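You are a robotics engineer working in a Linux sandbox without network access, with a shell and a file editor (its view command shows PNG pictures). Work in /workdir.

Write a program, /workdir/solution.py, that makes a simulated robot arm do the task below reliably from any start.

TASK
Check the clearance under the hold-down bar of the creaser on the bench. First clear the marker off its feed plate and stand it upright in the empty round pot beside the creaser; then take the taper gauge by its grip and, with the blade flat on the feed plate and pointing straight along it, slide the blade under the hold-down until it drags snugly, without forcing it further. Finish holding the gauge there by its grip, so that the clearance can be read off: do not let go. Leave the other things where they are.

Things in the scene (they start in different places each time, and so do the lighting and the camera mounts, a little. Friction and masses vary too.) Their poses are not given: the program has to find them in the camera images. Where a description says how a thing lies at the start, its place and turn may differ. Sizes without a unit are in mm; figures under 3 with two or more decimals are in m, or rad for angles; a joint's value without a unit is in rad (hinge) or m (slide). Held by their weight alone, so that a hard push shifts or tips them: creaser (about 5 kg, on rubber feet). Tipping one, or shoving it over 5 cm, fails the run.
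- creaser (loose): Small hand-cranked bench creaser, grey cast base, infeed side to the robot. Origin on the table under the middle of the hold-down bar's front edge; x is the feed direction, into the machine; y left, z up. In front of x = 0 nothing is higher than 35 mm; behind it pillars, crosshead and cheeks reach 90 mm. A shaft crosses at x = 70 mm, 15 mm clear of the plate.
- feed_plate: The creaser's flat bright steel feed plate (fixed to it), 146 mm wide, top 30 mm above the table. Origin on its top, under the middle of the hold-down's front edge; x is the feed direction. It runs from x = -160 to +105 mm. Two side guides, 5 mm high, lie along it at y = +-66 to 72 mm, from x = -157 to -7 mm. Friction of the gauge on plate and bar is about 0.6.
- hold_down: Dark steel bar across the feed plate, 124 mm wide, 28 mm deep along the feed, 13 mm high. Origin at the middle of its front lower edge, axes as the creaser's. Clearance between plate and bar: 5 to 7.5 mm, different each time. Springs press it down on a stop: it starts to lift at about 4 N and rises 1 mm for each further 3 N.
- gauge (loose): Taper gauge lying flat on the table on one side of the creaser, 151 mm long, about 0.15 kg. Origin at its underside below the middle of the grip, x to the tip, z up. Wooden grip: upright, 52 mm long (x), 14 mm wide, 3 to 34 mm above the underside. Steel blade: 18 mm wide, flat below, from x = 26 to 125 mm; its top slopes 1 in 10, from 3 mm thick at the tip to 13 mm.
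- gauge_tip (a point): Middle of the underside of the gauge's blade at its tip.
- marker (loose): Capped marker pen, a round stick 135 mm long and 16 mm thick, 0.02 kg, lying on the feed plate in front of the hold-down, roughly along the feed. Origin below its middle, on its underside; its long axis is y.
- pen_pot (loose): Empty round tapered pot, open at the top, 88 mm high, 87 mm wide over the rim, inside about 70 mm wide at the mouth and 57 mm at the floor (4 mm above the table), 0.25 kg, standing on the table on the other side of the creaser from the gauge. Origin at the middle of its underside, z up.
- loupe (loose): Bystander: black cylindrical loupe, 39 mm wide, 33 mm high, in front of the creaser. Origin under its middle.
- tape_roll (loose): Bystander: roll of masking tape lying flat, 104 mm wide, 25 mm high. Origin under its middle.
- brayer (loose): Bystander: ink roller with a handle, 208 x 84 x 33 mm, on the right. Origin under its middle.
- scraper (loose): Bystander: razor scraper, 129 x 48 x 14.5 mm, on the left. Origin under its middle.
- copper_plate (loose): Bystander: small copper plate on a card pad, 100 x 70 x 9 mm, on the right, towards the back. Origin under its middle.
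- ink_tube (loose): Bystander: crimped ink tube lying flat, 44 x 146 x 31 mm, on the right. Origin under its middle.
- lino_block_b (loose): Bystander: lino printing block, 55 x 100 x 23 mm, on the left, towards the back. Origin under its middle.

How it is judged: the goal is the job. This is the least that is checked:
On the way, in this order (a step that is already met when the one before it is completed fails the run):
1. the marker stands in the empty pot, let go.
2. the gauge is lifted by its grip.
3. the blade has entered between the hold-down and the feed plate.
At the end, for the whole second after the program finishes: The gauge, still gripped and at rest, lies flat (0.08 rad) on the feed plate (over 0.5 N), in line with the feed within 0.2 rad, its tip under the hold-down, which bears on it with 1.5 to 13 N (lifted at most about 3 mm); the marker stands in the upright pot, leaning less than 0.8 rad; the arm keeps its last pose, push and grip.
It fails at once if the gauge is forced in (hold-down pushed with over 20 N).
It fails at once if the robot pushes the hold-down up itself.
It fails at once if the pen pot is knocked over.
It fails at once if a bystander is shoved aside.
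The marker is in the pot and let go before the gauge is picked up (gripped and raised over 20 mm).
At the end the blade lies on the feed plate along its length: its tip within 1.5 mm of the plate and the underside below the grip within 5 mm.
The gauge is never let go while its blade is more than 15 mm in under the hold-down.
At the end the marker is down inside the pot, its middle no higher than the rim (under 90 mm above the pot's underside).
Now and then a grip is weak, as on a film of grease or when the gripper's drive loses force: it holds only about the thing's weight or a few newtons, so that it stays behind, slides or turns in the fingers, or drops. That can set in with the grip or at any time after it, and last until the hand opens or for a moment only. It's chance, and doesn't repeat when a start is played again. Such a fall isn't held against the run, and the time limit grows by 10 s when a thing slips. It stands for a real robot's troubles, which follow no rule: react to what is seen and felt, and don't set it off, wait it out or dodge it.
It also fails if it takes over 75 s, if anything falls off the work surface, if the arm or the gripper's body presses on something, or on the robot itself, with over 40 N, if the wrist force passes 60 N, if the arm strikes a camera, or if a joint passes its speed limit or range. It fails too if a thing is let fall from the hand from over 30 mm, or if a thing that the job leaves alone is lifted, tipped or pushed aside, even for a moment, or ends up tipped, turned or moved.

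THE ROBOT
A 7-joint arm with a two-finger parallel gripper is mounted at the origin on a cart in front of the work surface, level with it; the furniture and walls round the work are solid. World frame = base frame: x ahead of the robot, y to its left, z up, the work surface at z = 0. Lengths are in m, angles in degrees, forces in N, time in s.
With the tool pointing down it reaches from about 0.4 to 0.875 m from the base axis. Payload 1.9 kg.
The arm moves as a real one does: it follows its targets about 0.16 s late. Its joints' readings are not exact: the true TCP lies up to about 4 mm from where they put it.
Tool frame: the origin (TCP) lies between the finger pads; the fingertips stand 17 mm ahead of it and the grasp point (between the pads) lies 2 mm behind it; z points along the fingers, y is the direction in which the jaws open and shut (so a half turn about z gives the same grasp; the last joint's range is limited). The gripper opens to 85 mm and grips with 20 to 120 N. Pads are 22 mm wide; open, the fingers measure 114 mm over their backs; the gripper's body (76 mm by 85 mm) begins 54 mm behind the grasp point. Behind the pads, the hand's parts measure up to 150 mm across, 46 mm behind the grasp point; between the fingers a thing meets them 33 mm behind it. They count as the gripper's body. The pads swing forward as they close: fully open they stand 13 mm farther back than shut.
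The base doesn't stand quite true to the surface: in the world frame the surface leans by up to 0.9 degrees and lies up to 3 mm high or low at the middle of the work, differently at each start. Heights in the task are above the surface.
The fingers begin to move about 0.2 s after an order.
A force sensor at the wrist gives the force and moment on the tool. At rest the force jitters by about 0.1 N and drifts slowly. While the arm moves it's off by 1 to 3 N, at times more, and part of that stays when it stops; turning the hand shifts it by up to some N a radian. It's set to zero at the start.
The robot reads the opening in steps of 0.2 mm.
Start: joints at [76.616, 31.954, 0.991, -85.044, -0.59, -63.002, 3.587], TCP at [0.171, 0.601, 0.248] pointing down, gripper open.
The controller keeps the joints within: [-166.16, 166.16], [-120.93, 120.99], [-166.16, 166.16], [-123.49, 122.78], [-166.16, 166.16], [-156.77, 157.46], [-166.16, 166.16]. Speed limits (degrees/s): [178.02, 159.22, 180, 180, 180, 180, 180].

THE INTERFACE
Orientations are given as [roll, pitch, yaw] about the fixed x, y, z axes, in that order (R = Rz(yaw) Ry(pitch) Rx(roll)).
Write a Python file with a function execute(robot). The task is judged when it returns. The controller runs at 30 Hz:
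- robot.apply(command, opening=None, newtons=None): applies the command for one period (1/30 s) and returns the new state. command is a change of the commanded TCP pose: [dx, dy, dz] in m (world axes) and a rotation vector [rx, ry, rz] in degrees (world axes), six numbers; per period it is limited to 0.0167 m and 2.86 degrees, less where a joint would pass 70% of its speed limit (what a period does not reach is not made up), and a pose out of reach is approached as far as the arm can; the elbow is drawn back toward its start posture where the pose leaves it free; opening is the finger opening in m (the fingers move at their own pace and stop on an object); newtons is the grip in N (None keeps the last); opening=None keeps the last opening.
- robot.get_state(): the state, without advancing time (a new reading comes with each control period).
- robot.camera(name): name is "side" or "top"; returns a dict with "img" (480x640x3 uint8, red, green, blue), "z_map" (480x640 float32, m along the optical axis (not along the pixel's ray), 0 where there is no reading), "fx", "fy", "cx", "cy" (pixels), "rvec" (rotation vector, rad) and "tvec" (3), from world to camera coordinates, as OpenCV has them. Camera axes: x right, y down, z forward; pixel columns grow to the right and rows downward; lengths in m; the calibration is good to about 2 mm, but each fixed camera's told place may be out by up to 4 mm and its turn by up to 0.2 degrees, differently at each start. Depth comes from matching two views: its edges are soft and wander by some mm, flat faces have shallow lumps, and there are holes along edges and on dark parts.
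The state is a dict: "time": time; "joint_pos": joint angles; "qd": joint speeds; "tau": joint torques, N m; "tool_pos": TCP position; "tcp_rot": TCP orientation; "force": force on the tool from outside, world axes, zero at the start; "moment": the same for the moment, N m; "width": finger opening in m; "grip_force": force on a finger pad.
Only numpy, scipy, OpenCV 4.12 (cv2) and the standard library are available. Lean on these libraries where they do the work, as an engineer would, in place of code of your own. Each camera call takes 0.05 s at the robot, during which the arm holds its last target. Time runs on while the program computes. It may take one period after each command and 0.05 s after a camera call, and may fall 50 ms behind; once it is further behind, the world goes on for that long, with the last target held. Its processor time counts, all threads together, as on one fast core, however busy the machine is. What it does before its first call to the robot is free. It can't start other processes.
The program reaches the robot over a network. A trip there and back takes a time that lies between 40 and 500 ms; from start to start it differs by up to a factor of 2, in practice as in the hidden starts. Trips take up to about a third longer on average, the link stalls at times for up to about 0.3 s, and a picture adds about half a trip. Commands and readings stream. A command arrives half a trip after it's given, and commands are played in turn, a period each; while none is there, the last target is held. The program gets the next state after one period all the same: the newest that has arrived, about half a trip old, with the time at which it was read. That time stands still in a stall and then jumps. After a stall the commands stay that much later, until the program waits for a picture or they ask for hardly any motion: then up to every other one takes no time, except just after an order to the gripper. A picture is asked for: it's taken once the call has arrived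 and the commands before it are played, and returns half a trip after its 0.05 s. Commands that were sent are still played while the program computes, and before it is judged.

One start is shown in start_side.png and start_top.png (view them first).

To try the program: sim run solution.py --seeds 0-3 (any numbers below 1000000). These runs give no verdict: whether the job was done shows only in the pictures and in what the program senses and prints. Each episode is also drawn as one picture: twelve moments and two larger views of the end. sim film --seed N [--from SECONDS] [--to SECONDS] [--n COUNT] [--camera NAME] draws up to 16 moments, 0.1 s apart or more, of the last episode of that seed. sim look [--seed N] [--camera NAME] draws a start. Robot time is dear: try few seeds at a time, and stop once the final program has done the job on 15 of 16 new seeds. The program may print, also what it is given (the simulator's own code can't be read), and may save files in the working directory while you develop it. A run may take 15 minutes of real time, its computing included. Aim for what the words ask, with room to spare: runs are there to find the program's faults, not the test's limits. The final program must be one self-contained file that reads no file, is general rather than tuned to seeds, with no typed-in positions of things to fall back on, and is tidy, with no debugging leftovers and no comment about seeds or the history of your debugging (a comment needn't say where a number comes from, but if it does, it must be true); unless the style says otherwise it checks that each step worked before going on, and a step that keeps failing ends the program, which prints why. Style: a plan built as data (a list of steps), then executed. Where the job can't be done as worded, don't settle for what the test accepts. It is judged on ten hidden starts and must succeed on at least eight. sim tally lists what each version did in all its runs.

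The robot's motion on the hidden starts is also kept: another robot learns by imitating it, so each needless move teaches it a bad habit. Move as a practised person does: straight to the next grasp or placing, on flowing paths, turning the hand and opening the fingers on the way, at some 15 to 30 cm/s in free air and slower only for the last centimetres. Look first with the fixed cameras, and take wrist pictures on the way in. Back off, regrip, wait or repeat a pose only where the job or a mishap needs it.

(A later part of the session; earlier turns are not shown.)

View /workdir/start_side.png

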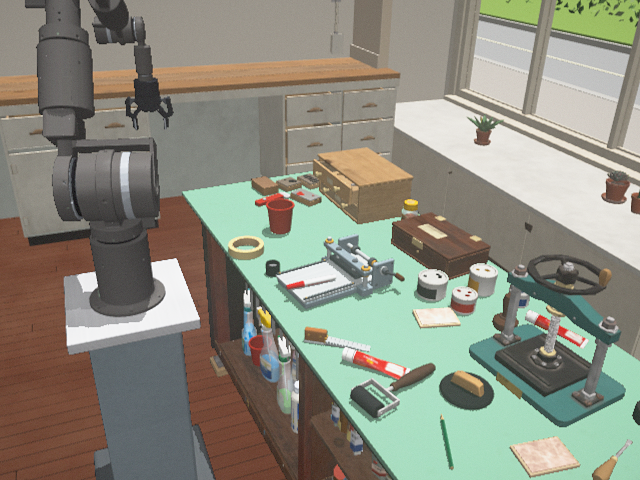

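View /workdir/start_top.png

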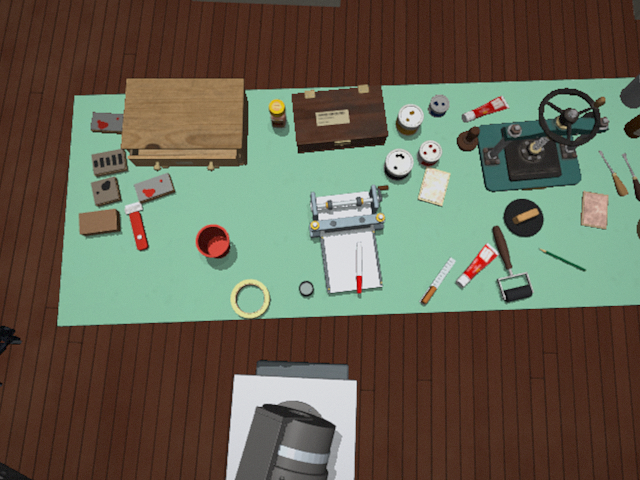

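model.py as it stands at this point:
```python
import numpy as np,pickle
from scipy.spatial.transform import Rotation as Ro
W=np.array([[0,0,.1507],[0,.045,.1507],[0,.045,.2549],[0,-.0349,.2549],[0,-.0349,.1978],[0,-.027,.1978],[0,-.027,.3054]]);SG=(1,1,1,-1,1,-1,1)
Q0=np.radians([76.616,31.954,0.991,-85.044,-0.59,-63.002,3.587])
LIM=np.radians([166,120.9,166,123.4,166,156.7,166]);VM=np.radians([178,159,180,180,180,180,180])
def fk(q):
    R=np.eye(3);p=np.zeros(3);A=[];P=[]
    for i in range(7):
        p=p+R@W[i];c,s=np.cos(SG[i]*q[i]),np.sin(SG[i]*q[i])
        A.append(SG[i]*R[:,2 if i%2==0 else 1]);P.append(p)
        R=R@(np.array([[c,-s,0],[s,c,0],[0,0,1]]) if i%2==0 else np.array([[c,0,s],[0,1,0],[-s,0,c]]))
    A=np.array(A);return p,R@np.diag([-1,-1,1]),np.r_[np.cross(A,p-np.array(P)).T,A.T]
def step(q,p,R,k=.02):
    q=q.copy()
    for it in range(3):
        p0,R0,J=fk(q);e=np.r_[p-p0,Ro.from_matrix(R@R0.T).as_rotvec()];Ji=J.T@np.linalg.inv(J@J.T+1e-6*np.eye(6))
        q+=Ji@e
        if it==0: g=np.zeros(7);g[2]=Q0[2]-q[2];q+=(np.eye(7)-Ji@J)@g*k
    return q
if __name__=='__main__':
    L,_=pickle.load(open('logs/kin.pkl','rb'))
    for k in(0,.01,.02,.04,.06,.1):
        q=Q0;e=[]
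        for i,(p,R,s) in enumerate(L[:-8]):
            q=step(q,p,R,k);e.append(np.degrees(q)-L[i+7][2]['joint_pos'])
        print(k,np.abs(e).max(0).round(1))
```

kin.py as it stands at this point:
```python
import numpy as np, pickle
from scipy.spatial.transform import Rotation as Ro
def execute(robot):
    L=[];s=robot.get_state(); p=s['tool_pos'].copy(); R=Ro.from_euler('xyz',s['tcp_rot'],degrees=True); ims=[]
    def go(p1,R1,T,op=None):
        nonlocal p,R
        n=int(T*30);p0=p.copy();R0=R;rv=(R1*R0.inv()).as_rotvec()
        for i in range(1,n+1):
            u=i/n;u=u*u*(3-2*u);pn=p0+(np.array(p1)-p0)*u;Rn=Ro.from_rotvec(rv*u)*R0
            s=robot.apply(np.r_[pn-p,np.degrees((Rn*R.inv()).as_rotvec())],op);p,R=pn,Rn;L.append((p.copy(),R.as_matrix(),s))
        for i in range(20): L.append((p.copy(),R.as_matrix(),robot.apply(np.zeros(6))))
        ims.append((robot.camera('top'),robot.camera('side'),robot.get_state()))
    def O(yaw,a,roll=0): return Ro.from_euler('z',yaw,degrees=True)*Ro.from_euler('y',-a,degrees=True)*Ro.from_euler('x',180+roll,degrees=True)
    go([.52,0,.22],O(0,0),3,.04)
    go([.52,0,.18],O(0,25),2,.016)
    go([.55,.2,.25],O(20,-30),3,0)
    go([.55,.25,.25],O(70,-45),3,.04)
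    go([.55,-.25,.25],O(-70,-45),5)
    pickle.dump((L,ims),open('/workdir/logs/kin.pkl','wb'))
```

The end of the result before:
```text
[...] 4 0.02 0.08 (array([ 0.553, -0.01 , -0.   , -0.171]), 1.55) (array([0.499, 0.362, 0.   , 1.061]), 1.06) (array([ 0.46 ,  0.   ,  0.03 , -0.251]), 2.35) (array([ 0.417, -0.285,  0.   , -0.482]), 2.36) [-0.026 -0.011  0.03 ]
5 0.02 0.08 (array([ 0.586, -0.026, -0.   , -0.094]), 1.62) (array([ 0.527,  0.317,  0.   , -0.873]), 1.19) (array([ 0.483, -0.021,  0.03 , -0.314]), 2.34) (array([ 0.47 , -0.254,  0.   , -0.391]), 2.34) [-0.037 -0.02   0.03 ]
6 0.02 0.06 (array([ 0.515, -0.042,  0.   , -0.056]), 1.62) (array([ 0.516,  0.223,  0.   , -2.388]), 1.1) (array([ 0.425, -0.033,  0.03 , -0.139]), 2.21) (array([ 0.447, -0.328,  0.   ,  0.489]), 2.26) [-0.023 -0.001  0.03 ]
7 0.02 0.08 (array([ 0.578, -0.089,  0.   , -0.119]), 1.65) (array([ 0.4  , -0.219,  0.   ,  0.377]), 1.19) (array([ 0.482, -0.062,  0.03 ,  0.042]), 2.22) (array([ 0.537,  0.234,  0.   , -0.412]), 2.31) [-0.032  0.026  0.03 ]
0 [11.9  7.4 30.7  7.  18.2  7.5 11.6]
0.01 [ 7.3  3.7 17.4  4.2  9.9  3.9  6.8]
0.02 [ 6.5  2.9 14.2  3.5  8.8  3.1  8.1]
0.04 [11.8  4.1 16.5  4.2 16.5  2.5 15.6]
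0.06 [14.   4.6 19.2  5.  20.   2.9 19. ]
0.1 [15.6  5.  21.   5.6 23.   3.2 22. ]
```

```bash
cd /workdir; sed -i 's/def step(q,p,R,k=.02):/def step(q,p,R,k=.02,m=np.ones(7)):/; s/g=np.zeros(7);g\[2\]=Q0\[2\]-q\[2\];/g=m*(Q0-q);/' model.py
cat > m2.py <<'E'
from model import *
L,_=pickle.load(open('logs/kin.pkl','rb'))
for m in ([1]*7,[0,1,1,1,1,1,1],[0,1,1,1,1,1,0],[0,1,1,1,0,0,0]):
  for k in(.01,.02,.03,.05):
    q=Q0;e=[]
    for i,(p,R,s) in enumerate(L[:-8]):
        q=step(q,p,R,k,np.array(m));e.append(np.degrees(q)-L[i+7][2]['joint_pos'])
    print(m,k,np.abs(e).max(0).round(1))
E
python3 m2.py
```

```text
[1, 1, 1, 1, 1, 1, 1] 0.01 [ 8.5  4.5 20.7  4.9 11.9  4.8  9.8]
[1, 1, 1, 1, 1, 1, 1] 0.02 [ 7.6  3.9 18.2  4.4 10.4  4.1  9.1]
[1, 1, 1, 1, 1, 1, 1] 0.03 [ 7.3  3.7 17.3  4.2  9.8  3.9  8.7]
[1, 1, 1, 1, 1, 1, 1] 0.05 [ 7.   3.5 16.7  4.   9.4  3.8  8.3]
[0, 1, 1, 1, 1, 1, 1] 0.01 [3.6 1.3 7.1 1.8 4.4 1.5 3.8]
[0, 1, 1, 1, 1, 1, 1] 0.02 [5.5 2.1 8.  2.  8.7 1.6 8.1]
[0, 1, 1, 1, 1, 1, 1] 0.03 [ 6.1  2.3  8.8  2.2 10.   1.7  9.4]
[0, 1, 1, 1, 1, 1, 1] 0.05 [ 6.2  2.6  9.2  2.4 10.3  1.8  9.9]
[0, 1, 1, 1, 1, 1, 0] 0.01 [3.  1.3 5.5 1.4 3.8 1.2 3.1]
[0, 1, 1, 1, 1, 1, 0] 0.02 [3.5 1.3 5.2 1.2 5.2 1.1 4.7]
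[0, 1, 1, 1, 1, 1, 0] 0.03 [4.4 1.7 8.  2.3 6.7 1.6 6.5]
[0, 1, 1, 1, 1, 1, 0] 0.05 [ 6.1  2.4 12.9  3.6  7.7  2.5  7.6]
[0, 1, 1, 1, 0, 0, 0] 0.01 [ 4.7  2.2 10.9  2.7  6.   2.4  5. ]
[0, 1, 1, 1, 0, 0, 0] 0.02 [4.5 1.7 9.3 2.3 4.7 1.6 4.4]
[0, 1, 1, 1, 0, 0, 0] 0.03 [4.4 1.8 9.2 2.3 4.6 1.6 4.4]
[0, 1, 1, 1, 0, 0, 0] 0.05 [4.2 1.9 9.3 2.3 5.8 1.5 5.7]
```

```bash
cd /workdir; sed -i 's/k=.02,m=np.ones(7)/k=.015,m=np.array([0,1,1,1,1,1,0])/' model.py
cat > p_arm.py <<'E'


# --------------------------------------------------------------------------
# Moving. A hand pose is (x, y, h, yaw, tilt, roll): the TCP as a bench point,
# with the fingers pointing down and the wrist leaning by `tilt` towards `yaw`.
# --------------------------------------------------------------------------

SPEED, TURN_RATE, ACCELERATION = 0.28, np.radians(70), 0.7
COLLISION_FORCE = 25.0
FLIP = Rotation.from_euler("x", np.pi)


def hand(point, yaw, tilt):
    return np.r_[point, yaw, tilt, 0.0]


def moved(pose, shift):
    return pose + np.r_[shift, 0, 0, 0]


def attitude(pose):
    return Rotation.from_euler("ZYX", pose[3:]) * FLIP


def timed_path(corners, speed, creep_length, creep_speed):
    """Poses, one per period, on a smooth curve that rounds off the corners."""
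    corners = np.array(corners)
    degree = min(2, len(corners) - 1)
    knots = np.r_[[0] * degree, np.linspace(0, 1, len(corners) - degree + 1), [1] * degree]
    curve = BSpline(knots, corners, degree)
    poses = curve(np.linspace(0, 1, 400))
    steps = np.diff(poses, axis=0) * np.repeat([1, speed / TURN_RATE], 3)
    lengths = np.maximum(np.linalg.norm(steps[:, :3], axis=1), np.linalg.norm(steps[:, 3:], axis=1)) + 1e-9
    along = np.r_[0, np.cumsum(lengths)]
    bend = np.linalg.norm(np.diff(steps / lengths[:, None], axis=0), axis=1) / lengths[1:]
    limit = np.r_[0, np.minimum(speed, np.sqrt(1.5 * ACCELERATION / (bend + 1e-9))), 0]
    limit = np.where(along[-1] - along < creep_length, np.minimum(limit, creep_speed), limit)
    reachable = limit ** 2 + 2 * ACCELERATION * abs(along[:, None] - along)
    pace = np.sqrt(reachable.min(axis=1))
    times = np.r_[0, np.cumsum(2 * lengths / (pace[1:] + pace[:-1]))]
    share = np.interp(np.arange(-1, times[-1] / DT + 3) * DT, times, np.linspace(0, 1, 400))
    return curve(np.r_[gaussian_filter1d(share, 1.0, mode="nearest")[1:-1], 1.0])


class Arm:
    """Streams hand poses to the robot and keeps the recent readings."""

    def __init__(self, robot, plane):
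        self.robot = robot
        self.plane = np.array(plane, float)
        self.lean = Rotation.from_rotvec([plane[1], -plane[0], 0])
        self.states = [robot.get_state()]
        self.target = self.pose()
        self.opening = self.newtons = None
        self.held = None

    @property
    def state(self):
        return self.states[-1]

    def position(self):
        x, y, z = self.state["tool_pos"]
        return np.array([x, y, z - self.plane @ [x, y, 1]])

    def pose(self):
        turn = Rotation.from_euler("xyz", self.state["tcp_rot"], degrees=True)
        return np.r_[self.position(), (self.lean.inv() * turn * FLIP).as_euler("ZYX")]

    def mean(self, key, newest=0, count=3):
        """Mean of `count` readings, the last of them `newest` periods ago."""
        end = max(len(self.states) - newest, 1)
        return np.mean([state[key] for state in self.states[max(end - count, 0):end]], axis=0)

    def raise_surface(self, rise):
        self.plane[2] += rise
        self.target = moved(self.target, -rise * UP)

    def tick(self, pose):
        shift = pose[:3] - self.target[:3]
        shift[2] += self.plane[:2] @ shift[:2]
        turn = self.lean.apply((attitude(pose) * attitude(self.target).inv()).as_rotvec())
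        state = self.robot.apply(np.r_[shift, np.degrees(turn)], self.opening, self.newtons)
        self.target = np.array(pose)
        if state["time"] > self.state["time"]:
            self.states.append(state)
        if self.held and state["width"] < EMPTY_WIDTH:
            raise StepFailed(f"the {self.held} slipped out of the fingers")

    def wait(self, seconds, until=lambda: False):
        """Hold the pose; True as soon as `until` holds."""
        for _ in range(round(seconds / DT)):
            self.tick(self.target)
            if until():
                return True
        return False

    def move(self, *corners, speed=SPEED, creep=(0.0, SPEED), until=lambda: False):
        """Follow a curve to the last pose; True if `until` ended it early.

        `creep` gives the length and the speed of a slow last stretch.
        """
        before = self.mean("force")
        for pose in timed_path([self.target, *corners], speed, *creep):
            self.tick(pose)
            if until():
                return True
            force = self.mean("force")
            if np.linalg.norm(force) > max(COLLISION_FORCE, np.linalg.norm(before) + 10):
                self.tick(moved(self.target, np.clip(self.position() - self.target[:3], -0.009, 0.009)))
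                raise StepFailed("the hand ran into something")
        return False
E
cat > tp.py <<'E'
exec(open('p_vision.py').read()+open('p_arm.py').read())
import model as M
np.set_printoptions(precision=0,suppress=True,linewidth=200)
def run(q,tr):
    Q=[q]
    for p in tr: Q.append(M.step(Q[-1],p[:3],attitude(p).as_matrix()))
    Q=np.array(Q);return Q[-1],np.degrees(Q),(abs(np.diff(Q,axis=0))*30/M.VM).max()
D=np.radians
for mk,my in (((.45,-.03),-.2),((.58,.08),.2)):
 g=hand([*mk,.05],my,D(12))
 p0=np.r_[.171,.601,.248,D(74.14),0,0]
 tr=timed_path([p0,np.r_[.42,.3,.24,.5,.1,0],moved(g,.1*UP),g],SPEED,.01,.01);q,Q,v=run(M.Q0,tr);print('grasp',len(tr)/30,Q[-1],v)
 for pot in ((.5,.305),(.577,.427),(.42,.2),(.468,-.286),(.4,-.219),(.58,-.35)):
  az=np.arctan2(pot[1],pot[0]);r=np.hypot(*pot)
  for sg in(-1,1):
    psi=np.arccos(np.clip((r*r+.27**2-.5**2)/(2*r*.27),-1,.7));y=az+sg*psi
    h=hand([*pot,.22],y,D(-62));a=moved(g,.08*UP);b=(a+h)/2;b[2]=.23;b[3]=.3*my+.7*y;b[4]=D(-15)
    tr=timed_path([g,a,b,h],SPEED,0,1);tr2=timed_path([h,moved(h,-.11*UP)],SPEED,0,1)
    q2,Q,v=run(q,np.r_[tr,tr2]);print(pot,'yaw %4.0f T %.1f'%(np.degrees(y),len(tr)/30),Q[-1],'q4',Q[:,3].min().round(),'q6',Q[:,5].max().round(),'v %.2f'%v)
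E
python3 tp.py
```

```text
grasp 4.366666666666666 [   6.   42.  -11. -108.   13.  -43.   -2.] 0.18695766438433456
(0.5, 0.305) yaw  -27 T 2.1 [  95.   85.  -60. -107.   -2.  -14.  104.] q4 -116.0 q6 -14.0 v 0.66
(0.5, 0.305) yaw   90 T 2.5 [ -17.   48.   29. -112.   69.  -45. -147.] q4 -120.0 q6 -32.0 v 0.72
(0.577, 0.427) yaw   -9 T 2.5 [ 91.  87. -62. -96.   3.  -4.  89.] q4 -109.0 q6 -4.0 v 0.44
(0.577, 0.427) yaw   82 T 2.5 [ -20.   57.   56. -107.   59.  -16. -129.] q4 -114.0 q6 -16.0 v 0.62
(0.42, 0.2) yaw  -56 T 2.0 [  91.   75.  -49. -109.  -11.  -39.  124.] q4 -119.0 q6 -29.0 v 0.75
(0.42, 0.2) yaw  106 T 2.7 [ -21.   47.   22. -112.   49.  -61. -149.] q4 -122.0 q6 -37.0 v 0.67
(0.468, -0.286) yaw  -97 T 2.3 [  34.   84.  -59. -107.    0.  -22.  106.] q4 -113.0 q6 -22.0 v 0.42
(0.468, -0.286) yaw   34 T 2.0 [ -73.   47.   17. -110.   66.  -56. -150.] q4 -119.0 q6 -33.0 v 1.02
(0.4, -0.219) yaw -112 T 2.5 [  38.   76.  -51. -108.   -6.  -40.  122.] q4 -115.0 q6 -34.0 v 0.45
(0.4, -0.219) yaw   54 T 2.1 [ -69.   47.   13. -110.   52.  -66. -153.] q4 -122.0 q6 -36.0 v 0.99
(0.58, -0.35) yaw  -77 T 2.2 [  26.   87.  -63. -101.   15.   -2.   79.] q4 -108.0 q6 -2.0 v 0.48
(0.58, -0.35) yaw   14 T 2.1 [ -73.   49.   26. -107.   85.  -39. -150.] q4 -113.0 q6 -27.0 v 0.98
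grasp 4.2 [ 14.  50.  -5. -88.   5. -55.  -4.] 0.1712735782104172
(0.5, 0.305) yaw  -27 T 2.0 [  96.   85.  -60. -107.    1.  -14.  101.] q4 -110.0 q6 -14.0 v 0.63
(0.5, 0.305) yaw   90 T 2.3 [ -20.   49.   34. -113.   66.  -41. -145.] q4 -115.0 q6 -34.0 v 0.69
(0.577, 0.427) yaw   -9 T 2.1 [ 91.  87. -62. -96.   6.  -4.  86.] q4 -101.0 q6 -4.0 v 0.56
(0.577, 0.427) yaw   82 T 2.2 [ -22.   58.   60. -108.   52.  -13. -123.] q4 -108.0 q6 -13.0 v 0.62
(0.42, 0.2) yaw  -56 T 2.2 [  92.   76.  -50. -109.   -9.  -38.  123.] q4 -112.0 q6 -30.0 v 0.62
(0.42, 0.2) yaw  106 T 2.4 [ -23.   47.   25. -113.   48.  -59. -147.] q4 -115.0 q6 -41.0 v 0.66
(0.468, -0.286) yaw  -97 T 2.6 [  34.   84.  -58. -107.   -1.  -22.  107.] q4 -109.0 q6 -22.0 v 0.38
(0.468, -0.286) yaw   34 T 2.2 [ -73.   47.   18. -110.   66.  -55. -149.] q4 -116.0 q6 -34.0 v 0.93
(0.4, -0.219) yaw -112 T 2.7 [  37.   76.  -50. -109.   -8.  -40.  123.] q4 -111.0 q6 -36.0 v 0.41
(0.4, -0.219) yaw   54 T 2.1 [ -70.   47.   14. -111.   51.  -65. -152.] q4 -118.0 q6 -37.0 v 1.04
(0.58, -0.35) yaw  -77 T 2.4 [  26.   87.  -62. -101.   14.   -2.   79.] q4 -104.0 q6 -2.0 v 0.45
(0.58, -0.35) yaw   14 T 2.3 [ -74.   49.   28. -107.   85.  -38. -149.] q4 -111.0 q6 -27.0 v 0.82
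```

```bash
cd /workdir; python3 - <<'E'
s=open('tp.py').read()
s=s[:s.index(' for pot in')].replace(',((.58,.08),.2)):',',):')+''' for pot in ((.5,.305),(.577,.427),(.42,.2),(.468,-.286),(.4,-.219),(.58,-.35)):
  az=np.arctan2(pot[1],pot[0]);r=np.hypot(*pot)
  for psi in(-105,-90,-75,-60,60,75,90,105):
    y=az+D(psi)
    h=hand([*pot,.22],y,D(-62));a=moved(g,.08*UP);b=(a+h)/2;b[2]=.23;b[3]=.2*my+.8*y;b[4]=D(-5)
    tr=timed_path([g,a,b,h],SPEED,0,1);tr2=timed_path([h,moved(h,-.11*UP)],SPEED,0,1)
    q2,Q,v=run(q,np.r_[tr,tr2,np.tile(tr2[-1],(40,1))]);print(pot,psi,'yaw %4.0f T %.1f'%(np.degrees(y),len(tr)/30),Q[-1],'q4',Q[:,3].min().round(),'q6',Q[:,5].max().round(),'q7',abs(Q[:,6]).max().round(),'v %.2f'%v)
'''
open('tp2.py','w').write(s)
E
python3 tp2.py
```

```text
grasp 4.366666666666666 [   6.   42.  -11. -108.   13.  -43.   -2.] 0.18695766438433456
(0.5, 0.305) -105 yaw  -74 T 2.2 [ 68.  69. -26. -77. -25. -77. 138.] q4 -108.0 q6 -43.0 q7 138.0 v 0.69
(0.5, 0.305) -90 yaw  -59 T 2.2 [ 77.  69. -34. -88. -27. -60. 134.] q4 -108.0 q6 -41.0 q7 134.0 v 0.70
(0.5, 0.305) -75 yaw  -44 T 2.2 [ 86.  73. -45. -99. -26. -39. 129.] q4 -110.0 q6 -34.0 q7 129.0 v 0.67
(0.5, 0.305) -60 yaw  -29 T 2.1 [  95.   83.  -58. -107.  -11.  -16.  112.] q4 -113.0 q6 -16.0 q7 112.0 v 0.64
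(0.5, 0.305) 60 yaw   91 T 2.6 [ -15.   48.   26. -110.   68.  -47. -146.] q4 -116.0 q6 -37.0 q7 146.0 v 0.64
(0.5, 0.305) 75 yaw  106 T 2.8 [ -14.   51.   29. -101.   49.  -56. -136.] q4 -114.0 q6 -42.0 q7 136.0 v 0.55
(0.5, 0.305) 90 yaw  121 T 2.9 [ -10.   54.   30.  -91.   37.  -68. -131.] q4 -114.0 q6 -43.0 q7 131.0 v 0.51
(0.5, 0.305) 105 yaw  136 T 3.1 [  -6.   58.   30.  -80.   27.  -81. -130.] q4 -114.0 q6 -43.0 q7 130.0 v 0.48
(0.577, 0.427) -105 yaw  -68 T 2.5 [ 63.  78. -21. -48. -30. -92. 129.] q4 -108.0 q6 -43.0 q7 129.0 v 0.53
(0.577, 0.427) -90 yaw  -53 T 2.5 [ 70.  74. -28. -65. -32. -72. 127.] q4 -108.0 q6 -43.0 q7 127.0 v 0.49
(0.577, 0.427) -75 yaw  -38 T 2.5 [ 78.  73. -37. -79. -33. -51. 125.] q4 -108.0 q6 -40.0 q7 125.0 v 0.45
(0.577, 0.427) -60 yaw  -23 T 2.5 [ 87.  80. -53. -89. -24. -25. 117.] q4 -108.0 q6 -25.0 q7 117.0 v 0.42
(0.577, 0.427) 60 yaw   97 T 2.7 [  -9.   55.   39.  -94.   51.  -41. -124.] q4 -108.0 q6 -38.0 q7 124.0 v 0.50
(0.577, 0.427) 75 yaw  112 T 2.8 [  -5.   58.   36.  -82.   38.  -58. -118.] q4 -108.0 q6 -43.0 q7 118.0 v 0.45
(0.577, 0.427) 90 yaw  127 T 3.0 [  -1.   63.   37.  -68.   28.  -75. -116.] q4 -109.0 q6 -43.0 q7 116.0 v 0.43
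(0.577, 0.427) 105 yaw  142 T 3.2 [   5.   69.   38.  -52.   20.  -93. -116.] q4 -109.0 q6 -43.0 q7 116.0 v 0.42
(0.42, 0.2) -105 yaw  -80 T 2.2 [ 72.  65. -30. -97. -20. -67. 142.] q4 -113.0 q6 -42.0 q7 142.0 v 0.70
(0.42, 0.2) -90 yaw  -65 T 2.1 [  82.   67.  -38. -106.  -22.  -51.  138.] q4 -115.0 q6 -38.0 q7 138.0 v 0.73
(0.42, 0.2) -75 yaw  -50 T 2.1 [  93.   74.  -48. -114.  -19.  -32.  130.] q4 -119.0 q6 -30.0 q7 130.0 v 0.74
(0.42, 0.2) -60 yaw  -35 T 2.0 [ 101.   84.  -57. -122.   -2.  -11.  111.] q4 -124.0 q6 -11.0 q7 111.0 v 0.76
(0.42, 0.2) 60 yaw   85 T 2.5 [ -21.   45.   14. -123.   74.  -55. -164.] q4 -125.0 q6 -37.0 q7 164.0 v 0.77
(0.42, 0.2) 75 yaw  100 T 2.7 [ -21.   46.   19. -115.   56.  -58. -152.] q4 -120.0 q6 -40.0 q7 152.0 v 0.66
(0.42, 0.2) 90 yaw  115 T 2.9 [ -18.   49.   22. -107.   42.  -66. -146.] q4 -119.0 q6 -42.0 q7 146.0 v 0.60
(0.42, 0.2) 105 yaw  130 T 3.0 [ -14.   51.   23.  -99.   32.  -75. -143.] q4 -118.0 q6 -43.0 q7 143.0 v 0.55
(0.468, -0.286) -105 yaw -136 T 2.8 [ 10.  68. -30. -83. -21. -73. 137.] q4 -108.0 q6 -43.0 q7 137.0 v 0.41
(0.468, -0.286) -90 yaw -121 T 2.7 [ 19.  70. -38. -93. -22. -56. 132.] q4 -108.0 q6 -43.0 q7 132.0 v 0.42
(0.468, -0.286) -75 yaw -106 T 2.5 [  29.   76.  -49. -103.  -18.  -36.  124.] q4 -108.0 q6 -35.0 q7 124.0 v 0.41
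(0.468, -0.286) -60 yaw  -91 T 2.4 [  36.   84.  -59. -111.   -2.  -14.  106.] q4 -111.0 q6 -14.0 q7 106.0 v 0.46
(0.468, -0.286) 60 yaw   29 T 2.1 [ -73.   47.   16. -113.   73.  -54. -154.] q4 -117.0 q6 -36.0 q7 154.0 v 0.95
(0.468, -0.286) 75 yaw   44 T 2.1 [ -73.   49.   20. -104.   55.  -60. -144.] q4 -114.0 q6 -40.0 q7 144.0 v 0.85
(0.468, -0.286) 90 yaw   59 T 2.3 [ -70.   52.   22.  -95.   42.  -70. -138.] q4 -113.0 q6 -43.0 q7 139.0 v 0.79
(0.468, -0.286) 105 yaw   74 T 2.4 [ -67.   56.   24.  -85.   32.  -81. -136.] q4 -113.0 q6 -43.0 q7 137.0 v 0.75
(0.4, -0.219) -105 yaw -134 T 2.8 [ 20.  66. -32. -98. -18. -66. 141.] q4 -110.0 q6 -43.0 q7 141.0 v 0.44
(0.4, -0.219) -90 yaw -119 T 2.6 [  30.   69.  -40. -106.  -19.  -50.  135.] q4 -111.0 q6 -42.0 q7 135.0 v 0.45
(0.4, -0.219) -75 yaw -104 T 2.5 [  41.   76.  -50. -114.  -13.  -31.  126.] q4 -114.0 q6 -31.0 q7 126.0 v 0.46
(0.4, -0.219) -60 yaw  -89 T 2.3 [  48.   84.  -57. -122.    3.  -11.  107.] q4 -122.0 q6 -11.0 q7 107.0 v 0.48
(0.4, -0.219) 60 yaw   31 T 2.1 [ -72.   46.    8. -123.   75.  -59. -166.] q4 -125.0 q6 -34.0 q7 166.0 v 1.09
(0.4, -0.219) 75 yaw   46 T 2.2 [ -71.   46.   13. -115.   58.  -62. -156.] q4 -121.0 q6 -38.0 q7 156.0 v 0.96
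(0.4, -0.219) 90 yaw   61 T 2.3 [ -69.   48.   16. -107.   45.  -68. -150.] q4 -118.0 q6 -41.0 q7 150.0 v 0.87
(0.4, -0.219) 105 yaw   76 T 2.4 [ -65.   51.   18.  -99.   34.  -77. -147.] q4 -117.0 q6 -43.0 q7 148.0 v 0.80
(0.58, -0.35) -105 yaw -136 T 2.8 [ -1.  75. -25. -58. -26. -86. 131.] q4 -108.0 q6 -43.0 q7 131.0 v 0.40
(0.58, -0.35) -90 yaw -121 T 2.7 [  7.  73. -33. -72. -27. -67. 127.] q4 -108.0 q6 -43.0 q7 127.0 v 0.40
(0.58, -0.35) -75 yaw -106 T 2.5 [ 16.  75. -44. -84. -25. -46. 122.] q4 -108.0 q6 -42.0 q7 122.0 v 0.39
(0.58, -0.35) -60 yaw  -91 T 2.4 [ 24.  83. -57. -94. -12. -22. 109.] q4 -108.0 q6 -22.0 q7 109.0 v 0.42
(0.58, -0.35) 60 yaw   29 T 2.2 [ -72.   52.   27.  -98.   62.  -47. -134.] q4 -108.0 q6 -38.0 q7 134.0 v 0.74
(0.58, -0.35) 75 yaw   44 T 2.2 [ -71.   55.   29.  -87.   46.  -60. -126.] q4 -108.0 q6 -43.0 q7 127.0 v 0.70
(0.58, -0.35) 90 yaw   59 T 2.3 [ -68.   60.   30.  -74.   34.  -74. -123.] q4 -108.0 q6 -43.0 q7 123.0 v 0.68
(0.58, -0.35) 105 yaw   74 T 2.4 [ -63.   65.   32.  -61.   25.  -89. -122.] q4 -108.0 q6 -43.0 q7 122.0 v 0.66
```

```bash
cd /workdir; cat > p_steps.py <<'E'

EMPTY_WIDTH=.008
D=np.radians
def touch(arm,*corners,zone,speed,thr):
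    top=corners[-1][2]+zone
    def felt():
        return arm.position()[2]<top+.002 and arm.mean('force',0,2)[2]-arm.mean('force',6,6)[2]>thr
    r=arm.move(*corners,creep=(zone,speed),until=felt)
    print('touch',r,arm.state['time'],arm.position(),arm.target)
    return arm.position()[2]
def execute(robot):
    top=View(robot.camera('top'));side=View(robot.camera('side'))
    c=find_creaser(top);pot=find_pot(top);m=find_marker(top,c,True);g=find_gauge(top,c)
    pl=top.plane.copy();mid=pl@[.55,0,1];pl[2]+=np.clip(.3*mid,-.003,.003)-mid
    arm=Arm(robot,pl);arm.opening=.04;arm.newtons=40
    t=D(10);low=.017*np.cos(t)+.011*np.sin(t)
    G=hand(m.at(.0675-.024+.002,0,low-.0016),m.yaw,t)
    mid=(arm.target+G)/2;mid[2]=.25
    h=touch(arm,mid,moved(G,.13*UP),moved(G,.03*UP),moved(G,-.009*UP),zone=.018,speed=.008,thr=3)
    arm.wait(.7)
    print('rise',h-G[2]);arm.raise_surface(h-G[2])
    arm.opening=0
    arm.move(moved(G,.0035*UP));arm.wait(.8)
    P=arm.pose();R=attitude(P);end=R.inv().apply(m.at(-.0675,0,.008)-P[:3]);end[1]=0
    arm.held='marker'
    az=np.arctan2(pot.y,pot.x);y=az+np.sign(pot.y-c.y)*D(85)
    H=hand([0,0,0],y,D(-67));e=attitude(H).apply(end)
    h=moved(H,pot.at(0,0,POT_RIM+.025)-e);a=moved(arm.target,.08*UP);b=(a+h)/2;b[2]=h[2]+.02;b[3]=.2*m.yaw+.8*y;b[4]=D(-5)
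    arm.move(a,b,h);arm.wait(.15)
    robot.camera('side');robot.camera('top')
    d=moved(H,pot.at(0,0,POT_FLOOR+.006)-.008*heading(y)-e)
    arm.move(d,speed=.15,creep=(.01,.04));arm.held=None;arm.opening=.04;arm.wait(.6)
    t=D(18);GG=hand(g.at(.003,0,.027),g.yaw,t)
    a=moved(d,-.04*heading(y)+.05*UP);b=(a+GG)/2;b[2]=.2;b[4]=0;b[3]=.6*y+.4*g.yaw
    arm.move(a,b,moved(GG,.13*UP),moved(GG,.04*UP));robot.camera('side');robot.camera('top')
    arm.move(GG,creep=(.01,.05));arm.opening=0;arm.newtons=60;arm.wait(1);arm.held='gauge'
    arm.move(moved(GG,.055*UP));arm.wait(.5);robot.camera('side');robot.camera('top')
    S=hand(c.at(-GAUGE_TIP+.003-.012,0,PLATE_TOP+.027),c.yaw,t)
    h=touch(arm,moved(S,.025*UP),moved(S,.025*UP),moved(S,-.006*UP),zone=.011,speed=.006,thr=3)
    arm.wait(1);robot.camera('side')
    S[2]=h
    arm.move(S);arm.wait(.5)
    f=heading(c.yaw)
    def drag(k=0,n=3):
        F=arm.mean('force',k,n);return -F@f-.6*F[2]
    d0=drag()
    r=arm.move(moved(S,.075*f),speed=.012,until=lambda:drag()-d0>4.5)
    print(r,arm.state['time'],c.local(arm.position())[0]+.122)
    arm.wait(2);robot.camera('side');robot.camera('top')
E
cat > p_dev.py <<'E'

_execute=execute
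def execute(robot):
    import pickle,os
    class P:
        def __init__(s): s.L=[];s.I=[];s.c=np.zeros(3)
        def get_state(s): return robot.get_state()
        def apply(s,c,o=None,n=None):
            o,n=FAULT(s,o,n)
            st=robot.apply(c,o,n);s.c=s.c+c[:3];s.L.append((s.c,o,st));return st
        def camera(s,n):
            im=robot.camera(n);s.I.append((n,im,robot.get_state()));return im
    p=P()
    try: _execute(p)
    finally:
        k=len(os.listdir('/workdir/logs'));print('log',k)
        pickle.dump((p.L,p.I),open('/workdir/logs/r%d.pkl'%k,'wb'))
def FAULT(s,o,n): return o,n
E
cat > plot.py <<'E'
import pickle,sys,numpy as np,cv2
from scipy.spatial.transform import Rotation as Ro
L,I=pickle.load(open('logs/r%s.pkl'%sys.argv[1],'rb'))
T=np.array([s['time'] for _,_,s in L]);a,b=(map(float,sys.argv[2:4]) if len(sys.argv)>2 else (0,T[-1]));k=(T>=a)&(T<=b)
G=lambda n:np.array([s[n] for _,_,s in L])
C=np.array([c for c,_,_ in L])+L[0][2]['tool_pos'];P=G('tool_pos')
pan=[('F',G('force')),('M',G('moment')),('z,zc mm',np.c_[P[:,2],C[:,2]]*1e3),('x,xc',np.c_[P[:,0],C[:,0]]*1e3),('w,gripF',np.c_[G('width')*1e3,G('grip_force')]),('q4 q6 q7',G('joint_pos')[:,[3,5,6]])]
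W,H=1500,230;im=np.full((H*len(pan),W,3),255,'u1')
X=lambda t:60+(t-a)/(b-a)*(W-70)
for i,(n,Y) in enumerate(pan):
    Y=Y[k];lo,hi=Y.min(),Y.max()+1e-6;yy=lambda y:i*H+H-15-(y-lo)/(hi-lo)*(H-30)
    for v in np.linspace(lo,hi,6): cv2.line(im,(60,int(yy(v))),(W,int(yy(v))),(225,)*3);cv2.putText(im,'%.2f'%v,(0,int(yy(v))+4),0,.4,(0,0,0))
    for t in np.arange(np.ceil(a),b,1): cv2.line(im,(int(X(t)),i*H),(int(X(t)),i*H+H),(225,)*3);cv2.putText(im,'%d'%t,(int(X(t)),i*H+H-2),0,.4,(0,0,0))
    for j in range(Y.shape[1]): cv2.polylines(im,[np.c_[X(T[k]),yy(Y[:,j])].astype('i4')],False,[(0,0,255),(0,160,0),(255,0,0)][j],1,cv2.LINE_AA)
    cv2.putText(im,n,(70,i*H+14),0,.5,(0,0,0))
cv2.imwrite('pics/p.png',im)
E
cat p_vision.py p_arm.py p_steps.py p_dev.py > dev.py; sim run dev.py --seeds 1; python3 plot.py 1
```

View /workdir/pics/p.png

```text
seed 1: stopped at 5.71 s: the force at the wrist passed 60 N (5.71 s, 0.16 s of it while the program computed)
  peaks (forces smoothed over 0.04 s; joint_speed as a share of its limit): {'wrist_N': 60.55, 'joint_speed': 0.21}
  printed:
    touch True 5.325 [ 0.46710692 -0.05394462  0.046388  ] [ 0.4669438  -0.05419035  0.04362231  0.12581317  0.17453293  0.        ]
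    log 1
seed 1 drawn, picture: /workdir/pics/film_10_1.png
1 run
```

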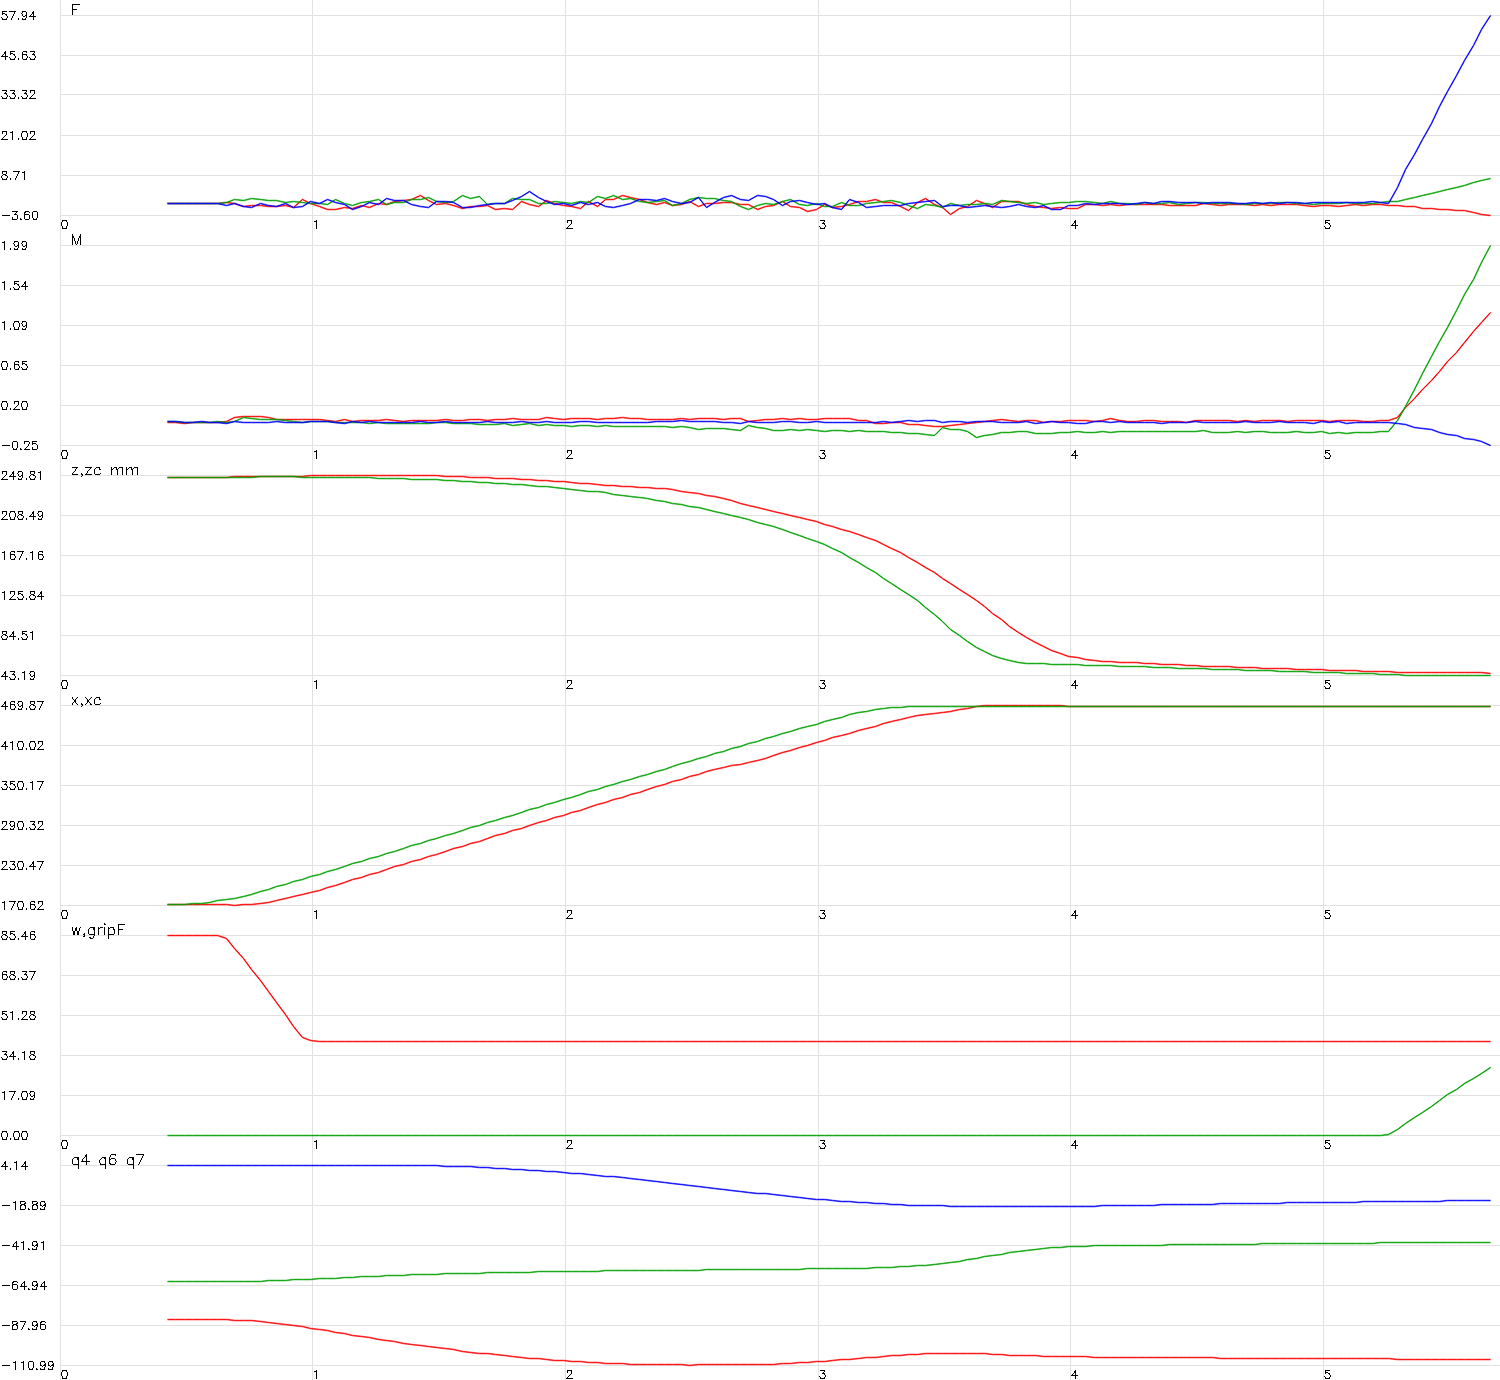

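```bash
cd /workdir; cat > tab.py <<'E'
import pickle,sys,numpy as np
np.set_printoptions(suppress=True,linewidth=200)
L,I=pickle.load(open('logs/r%s.pkl'%sys.argv[1],'rb'));a,b=map(float,sys.argv[2:4]);n=int(sys.argv[4]) if len(sys.argv)>4 else 1
for c,o,s in L[::n]:
    if a<=s['time']<=b: print('%.2f'%s['time'],np.round((c+L[0][2]['tool_pos'])*1e3,1),np.round(s['tool_pos']*1e3,2),np.round(s['force'],1),np.round(s['moment'],3),round(s['width']*1e3,1),round(s['grip_force'],1))
E
python3 tab.py 1 3.8 6
```

```text
3.83 [466.9 -54.2  55.5] [469.22 -57.61  81.53] [-0.3 -0.1 -1. ] [ 0.021 -0.098  0.005] 40.0 0.0
3.86 [466.9 -54.2  55. ] [469.04 -57.62  76.57] [-1.   0.1 -1.2] [ 0.021 -0.126 -0.009] 40.0 0.0
3.89 [466.9 -54.2  54.7] [468.87 -57.47  72.22] [-1.2 -0.4 -0.6] [ 0.002 -0.122 -0.003] 40.0 0.0
3.92 [466.9 -54.2  54.4] [468.64 -57.09  68.46] [-1.7 -0.  -1.9] [ 0.007 -0.121  0.01 ] 40.0 0.0
3.96 [466.9 -54.2  54.1] [468.39 -56.51  65.31] [-1.2  0.1 -1.9] [ 0.014 -0.117 -0.004] 40.0 0.0
3.99 [466.9 -54.2  53.9] [468.16 -55.85  62.8 ] [-1.6  0.2 -0.6] [ 0.022 -0.115 -0.002] 40.0 0.0
4.03 [466.9 -54.2  53.6] [467.99 -55.18  60.86] [-1.5  0.4 -0.7] [ 0.026 -0.104 -0.01 ] 40.0 0.0
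4.06 [466.9 -54.2  53.3] [467.89 -54.56  59.42] [-0.3  0.5 -0.2] [ 0.021 -0.115 -0.013] 40.0 0.0
4.09 [466.9 -54.2  53.1] [467.86 -53.99  58.36] [-0.5  0.2 -0.5] [ 0.011 -0.11   0.005] 40.0 0.0
4.12 [466.9 -54.2  52.8] [467.86 -53.48  57.56] [-0.6  0.  -0.1] [ 0.016 -0.104  0.004] 40.0 0.0
4.16 [466.9 -54.2  52.5] [467.87 -53.    56.94] [-0.3  0.5  0.1] [ 0.039 -0.115  0.002] 40.0 0.0
4.19 [466.9 -54.2  52.3] [467.87 -52.98  56.47] [-0.8  0.  -0. ] [ 0.024 -0.105  0.004] 40.0 0.0
4.22 [466.9 -54.2  52. ] [467.86 -53.15  56.08] [-0.4 -0.2 -0.3] [ 0.014 -0.108 -0.004] 40.0 0.0
4.26 [466.9 -54.2  51.7] [467.83 -53.27  55.68] [-0.5 -0.3  0.1] [ 0.011 -0.1   -0.002] 40.0 0.0
4.29 [466.9 -54.2  51.5] [467.78 -53.35  55.27] [-0.4  0.1  0.2] [ 0.017 -0.108  0.001] 40.0 0.0
4.33 [466.9 -54.2  51.2] [467.7  -53.42  54.85] [-0.5  0.1  0.1] [ 0.025 -0.103 -0.   ] 40.0 0.0
4.36 [466.9 -54.2  50.9] [467.62 -53.48  54.43] [-0.3  0.1  0.5] [ 0.015 -0.103 -0.008] 40.0 0.0
4.39 [466.9 -54.2  50.7] [467.54 -53.53  54.01] [-0.8  0.1  0.4] [ 0.012 -0.102 -0.001] 40.0 0.0
4.42 [466.9 -54.2  50.4] [467.46 -53.58  53.61] [-0.7 -0.2  0.3] [ 0.011 -0.099 -0.002] 40.0 0.0
4.46 [466.9 -54.2  50.1] [467.39 -53.62  53.21] [-0.7  0.   0.1] [ 0.003 -0.106 -0.001] 40.0 0.0
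4.49 [466.9 -54.2  49.9] [467.33 -53.66  52.84] [-0.7  0.3  0.2] [ 0.018 -0.104  0.004] 40.0 0.0
4.53 [466.9 -54.2  49.6] [467.28 -53.7   52.49] [-0.1  0.1  0.1] [ 0.018 -0.094  0.003] 40.0 0.0
4.56 [466.9 -54.2  49.3] [467.25 -53.73  52.16] [-0.4  0.   0.2] [ 0.019 -0.115  0.002] 40.0 0.0
4.59 [466.9 -54.2  49.1] [467.21 -53.76  51.83] [-0.6 -0.1  0.2] [ 0.017 -0.109  0.001] 40.0 0.0
4.62 [466.9 -54.2  48.8] [467.19 -53.78  51.53] [-0.2 -0.   0.1] [ 0.02  -0.111 -0.001] 40.0 0.0
4.66 [466.9 -54.2  48.5] [467.17 -53.8   51.23] [-0.4 -0.2 -0. ] [ 0.012 -0.104  0.   ] 40.0 0.0
4.69 [466.9 -54.2  48.3] [467.16 -53.82  50.94] [-0.4 -0.3 -0.2] [ 0.021 -0.113  0.005] 40.0 0.0
4.72 [466.9 -54.2  48. ] [467.15 -53.83  50.66] [-0.5 -0.   0.2] [ 0.007 -0.108  0.001] 40.0 0.0
4.76 [466.9 -54.2  47.7] [467.14 -53.84  50.38] [-0.5 -0.1  0.1] [ 0.02  -0.108  0.001] 40.0 0.0
4.79 [466.9 -54.2  47.5] [467.14 -53.86  50.1 ] [-0.8  0.   0.2] [ 0.015 -0.11   0.001] 40.0 0.0
4.83 [466.9 -54.2  47.2] [467.13 -53.86  49.83] [-0.5  0.3 -0. ] [ 0.017 -0.117  0.005] 40.0 0.0
4.86 [466.9 -54.2  46.9] [467.13 -53.87  49.55] [-0.5  0.3  0.3] [ 0.014 -0.11  -0.007] 40.0 0.0
4.89 [466.9 -54.2  46.7] [467.12 -53.87  49.28] [-0.5  0.1  0.1] [ 0.02  -0.107  0.003] 40.0 0.0
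4.92 [466.9 -54.2  46.4] [467.12 -53.88  49.01] [-0.7  0.1  0. ] [ 0.015 -0.116  0.002] 40.0 0.0
4.96 [466.9 -54.2  46.1] [467.11 -53.88  48.73] [-0.9 -0.3  0.2] [ 0.019 -0.112 -0.007] 40.0 0.0
4.99 [466.9 -54.2  45.9] [467.11 -53.89  48.47] [-0.7 -0.2  0.4] [ 0.02  -0.102  0.011] 40.0 0.0
5.03 [466.9 -54.2  45.6] [467.11 -53.89  48.19] [-0.6 -0.2  0.3] [ 0.013 -0.125 -0.001] 40.0 0.0
5.06 [466.9 -54.2  45.3] [467.11 -53.89  47.93] [-0.8  0.1  0.3] [ 0.019 -0.118  0.005] 40.0 0.0
5.09 [466.9 -54.2  45.1] [467.11 -53.89  47.66] [-0.7  0.1  0.3] [ 0.018 -0.12  -0.009] 40.0 0.0
5.12 [466.9 -54.2  44.8] [467.11 -53.9   47.39] [-0.4 -0.1  0.4] [ 0.023 -0.111 -0.006] 40.0 0.0
5.16 [466.9 -54.2  44.5] [467.1  -53.9   47.12] [-0.5 -0.2  0.4] [ 0.01  -0.112  0.003] 40.0 0.0
5.19 [466.9 -54.2  44.3] [467.11 -53.9   46.85] [-0.5  0.1  0.6] [ 0.013 -0.119 -0.002] 40.0 0.0
5.22 [466.9 -54.2  44. ] [467.1  -53.9   46.58] [-0.5  0.4  0.4] [ 0.019 -0.107  0.002] 40.0 0.0
5.26 [466.9 -54.2  43.7] [467.11 -53.9   46.32] [-0.6  0.5  0.1] [ 0.022 -0.103 -0.001] 40.0 0.1
5.29 [466.9 -54.2  43.5] [467.1  -53.92  46.1 ] [-0.8  0.4  5. ] [ 0.056  0.017 -0.012] 40.0 2.4
5.33 [466.9 -54.2  43.2] [467.11 -53.94  45.95] [-1.   1.2 10.5] [ 0.167  0.182 -0.028] 40.0 5.0
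5.36 [466.9 -54.2  43.2] [467.11 -53.96  45.85] [-1.1  1.8 14.9] [ 0.266  0.374 -0.055] 40.0 7.3
5.39 [466.9 -54.2  43.2] [467.12 -53.97  45.76] [-1.6  2.5 19.5] [ 0.372  0.551 -0.068] 40.0 9.7
5.42 [466.9 -54.2  43.2] [467.13 -53.98  45.67] [-1.7  3.1 24.6] [ 0.472  0.739 -0.085] 40.0 12.3
5.46 [466.9 -54.2  43.2] [467.13 -53.99  45.59] [-1.9  3.7 29.8] [ 0.567  0.909 -0.115] 40.0 14.7
5.49 [466.9 -54.2  43.2] [467.13 -54.    45.52] [-2.   4.4 34.5] [ 0.685  1.065 -0.134] 40.0 17.1
5.53 [466.9 -54.2  43.2] [467.14 -54.02  45.45] [-2.2  4.9 39.4] [ 0.789  1.258 -0.15 ] 40.0 19.5
5.56 [466.9 -54.2  43.2] [467.14 -54.02  45.39] [-2.4  5.6 44. ] [ 0.898  1.433 -0.183] 40.0 21.8
5.59 [466.9 -54.2  43.2] [467.15 -54.03  45.33] [-2.8  6.4 48.6] [ 1.02   1.609 -0.195] 40.0 24.1
5.62 [466.9 -54.2  43.2] [467.15 -54.04  45.27] [-3.3  7.1 53.3] [ 1.127  1.801 -0.212] 40.0 26.5
5.66 [466.9 -54.2  43.2] [467.16 -54.05  45.21] [-3.6  7.6 57.9] [ 1.233  1.995 -0.255] 40.0 28.8
```

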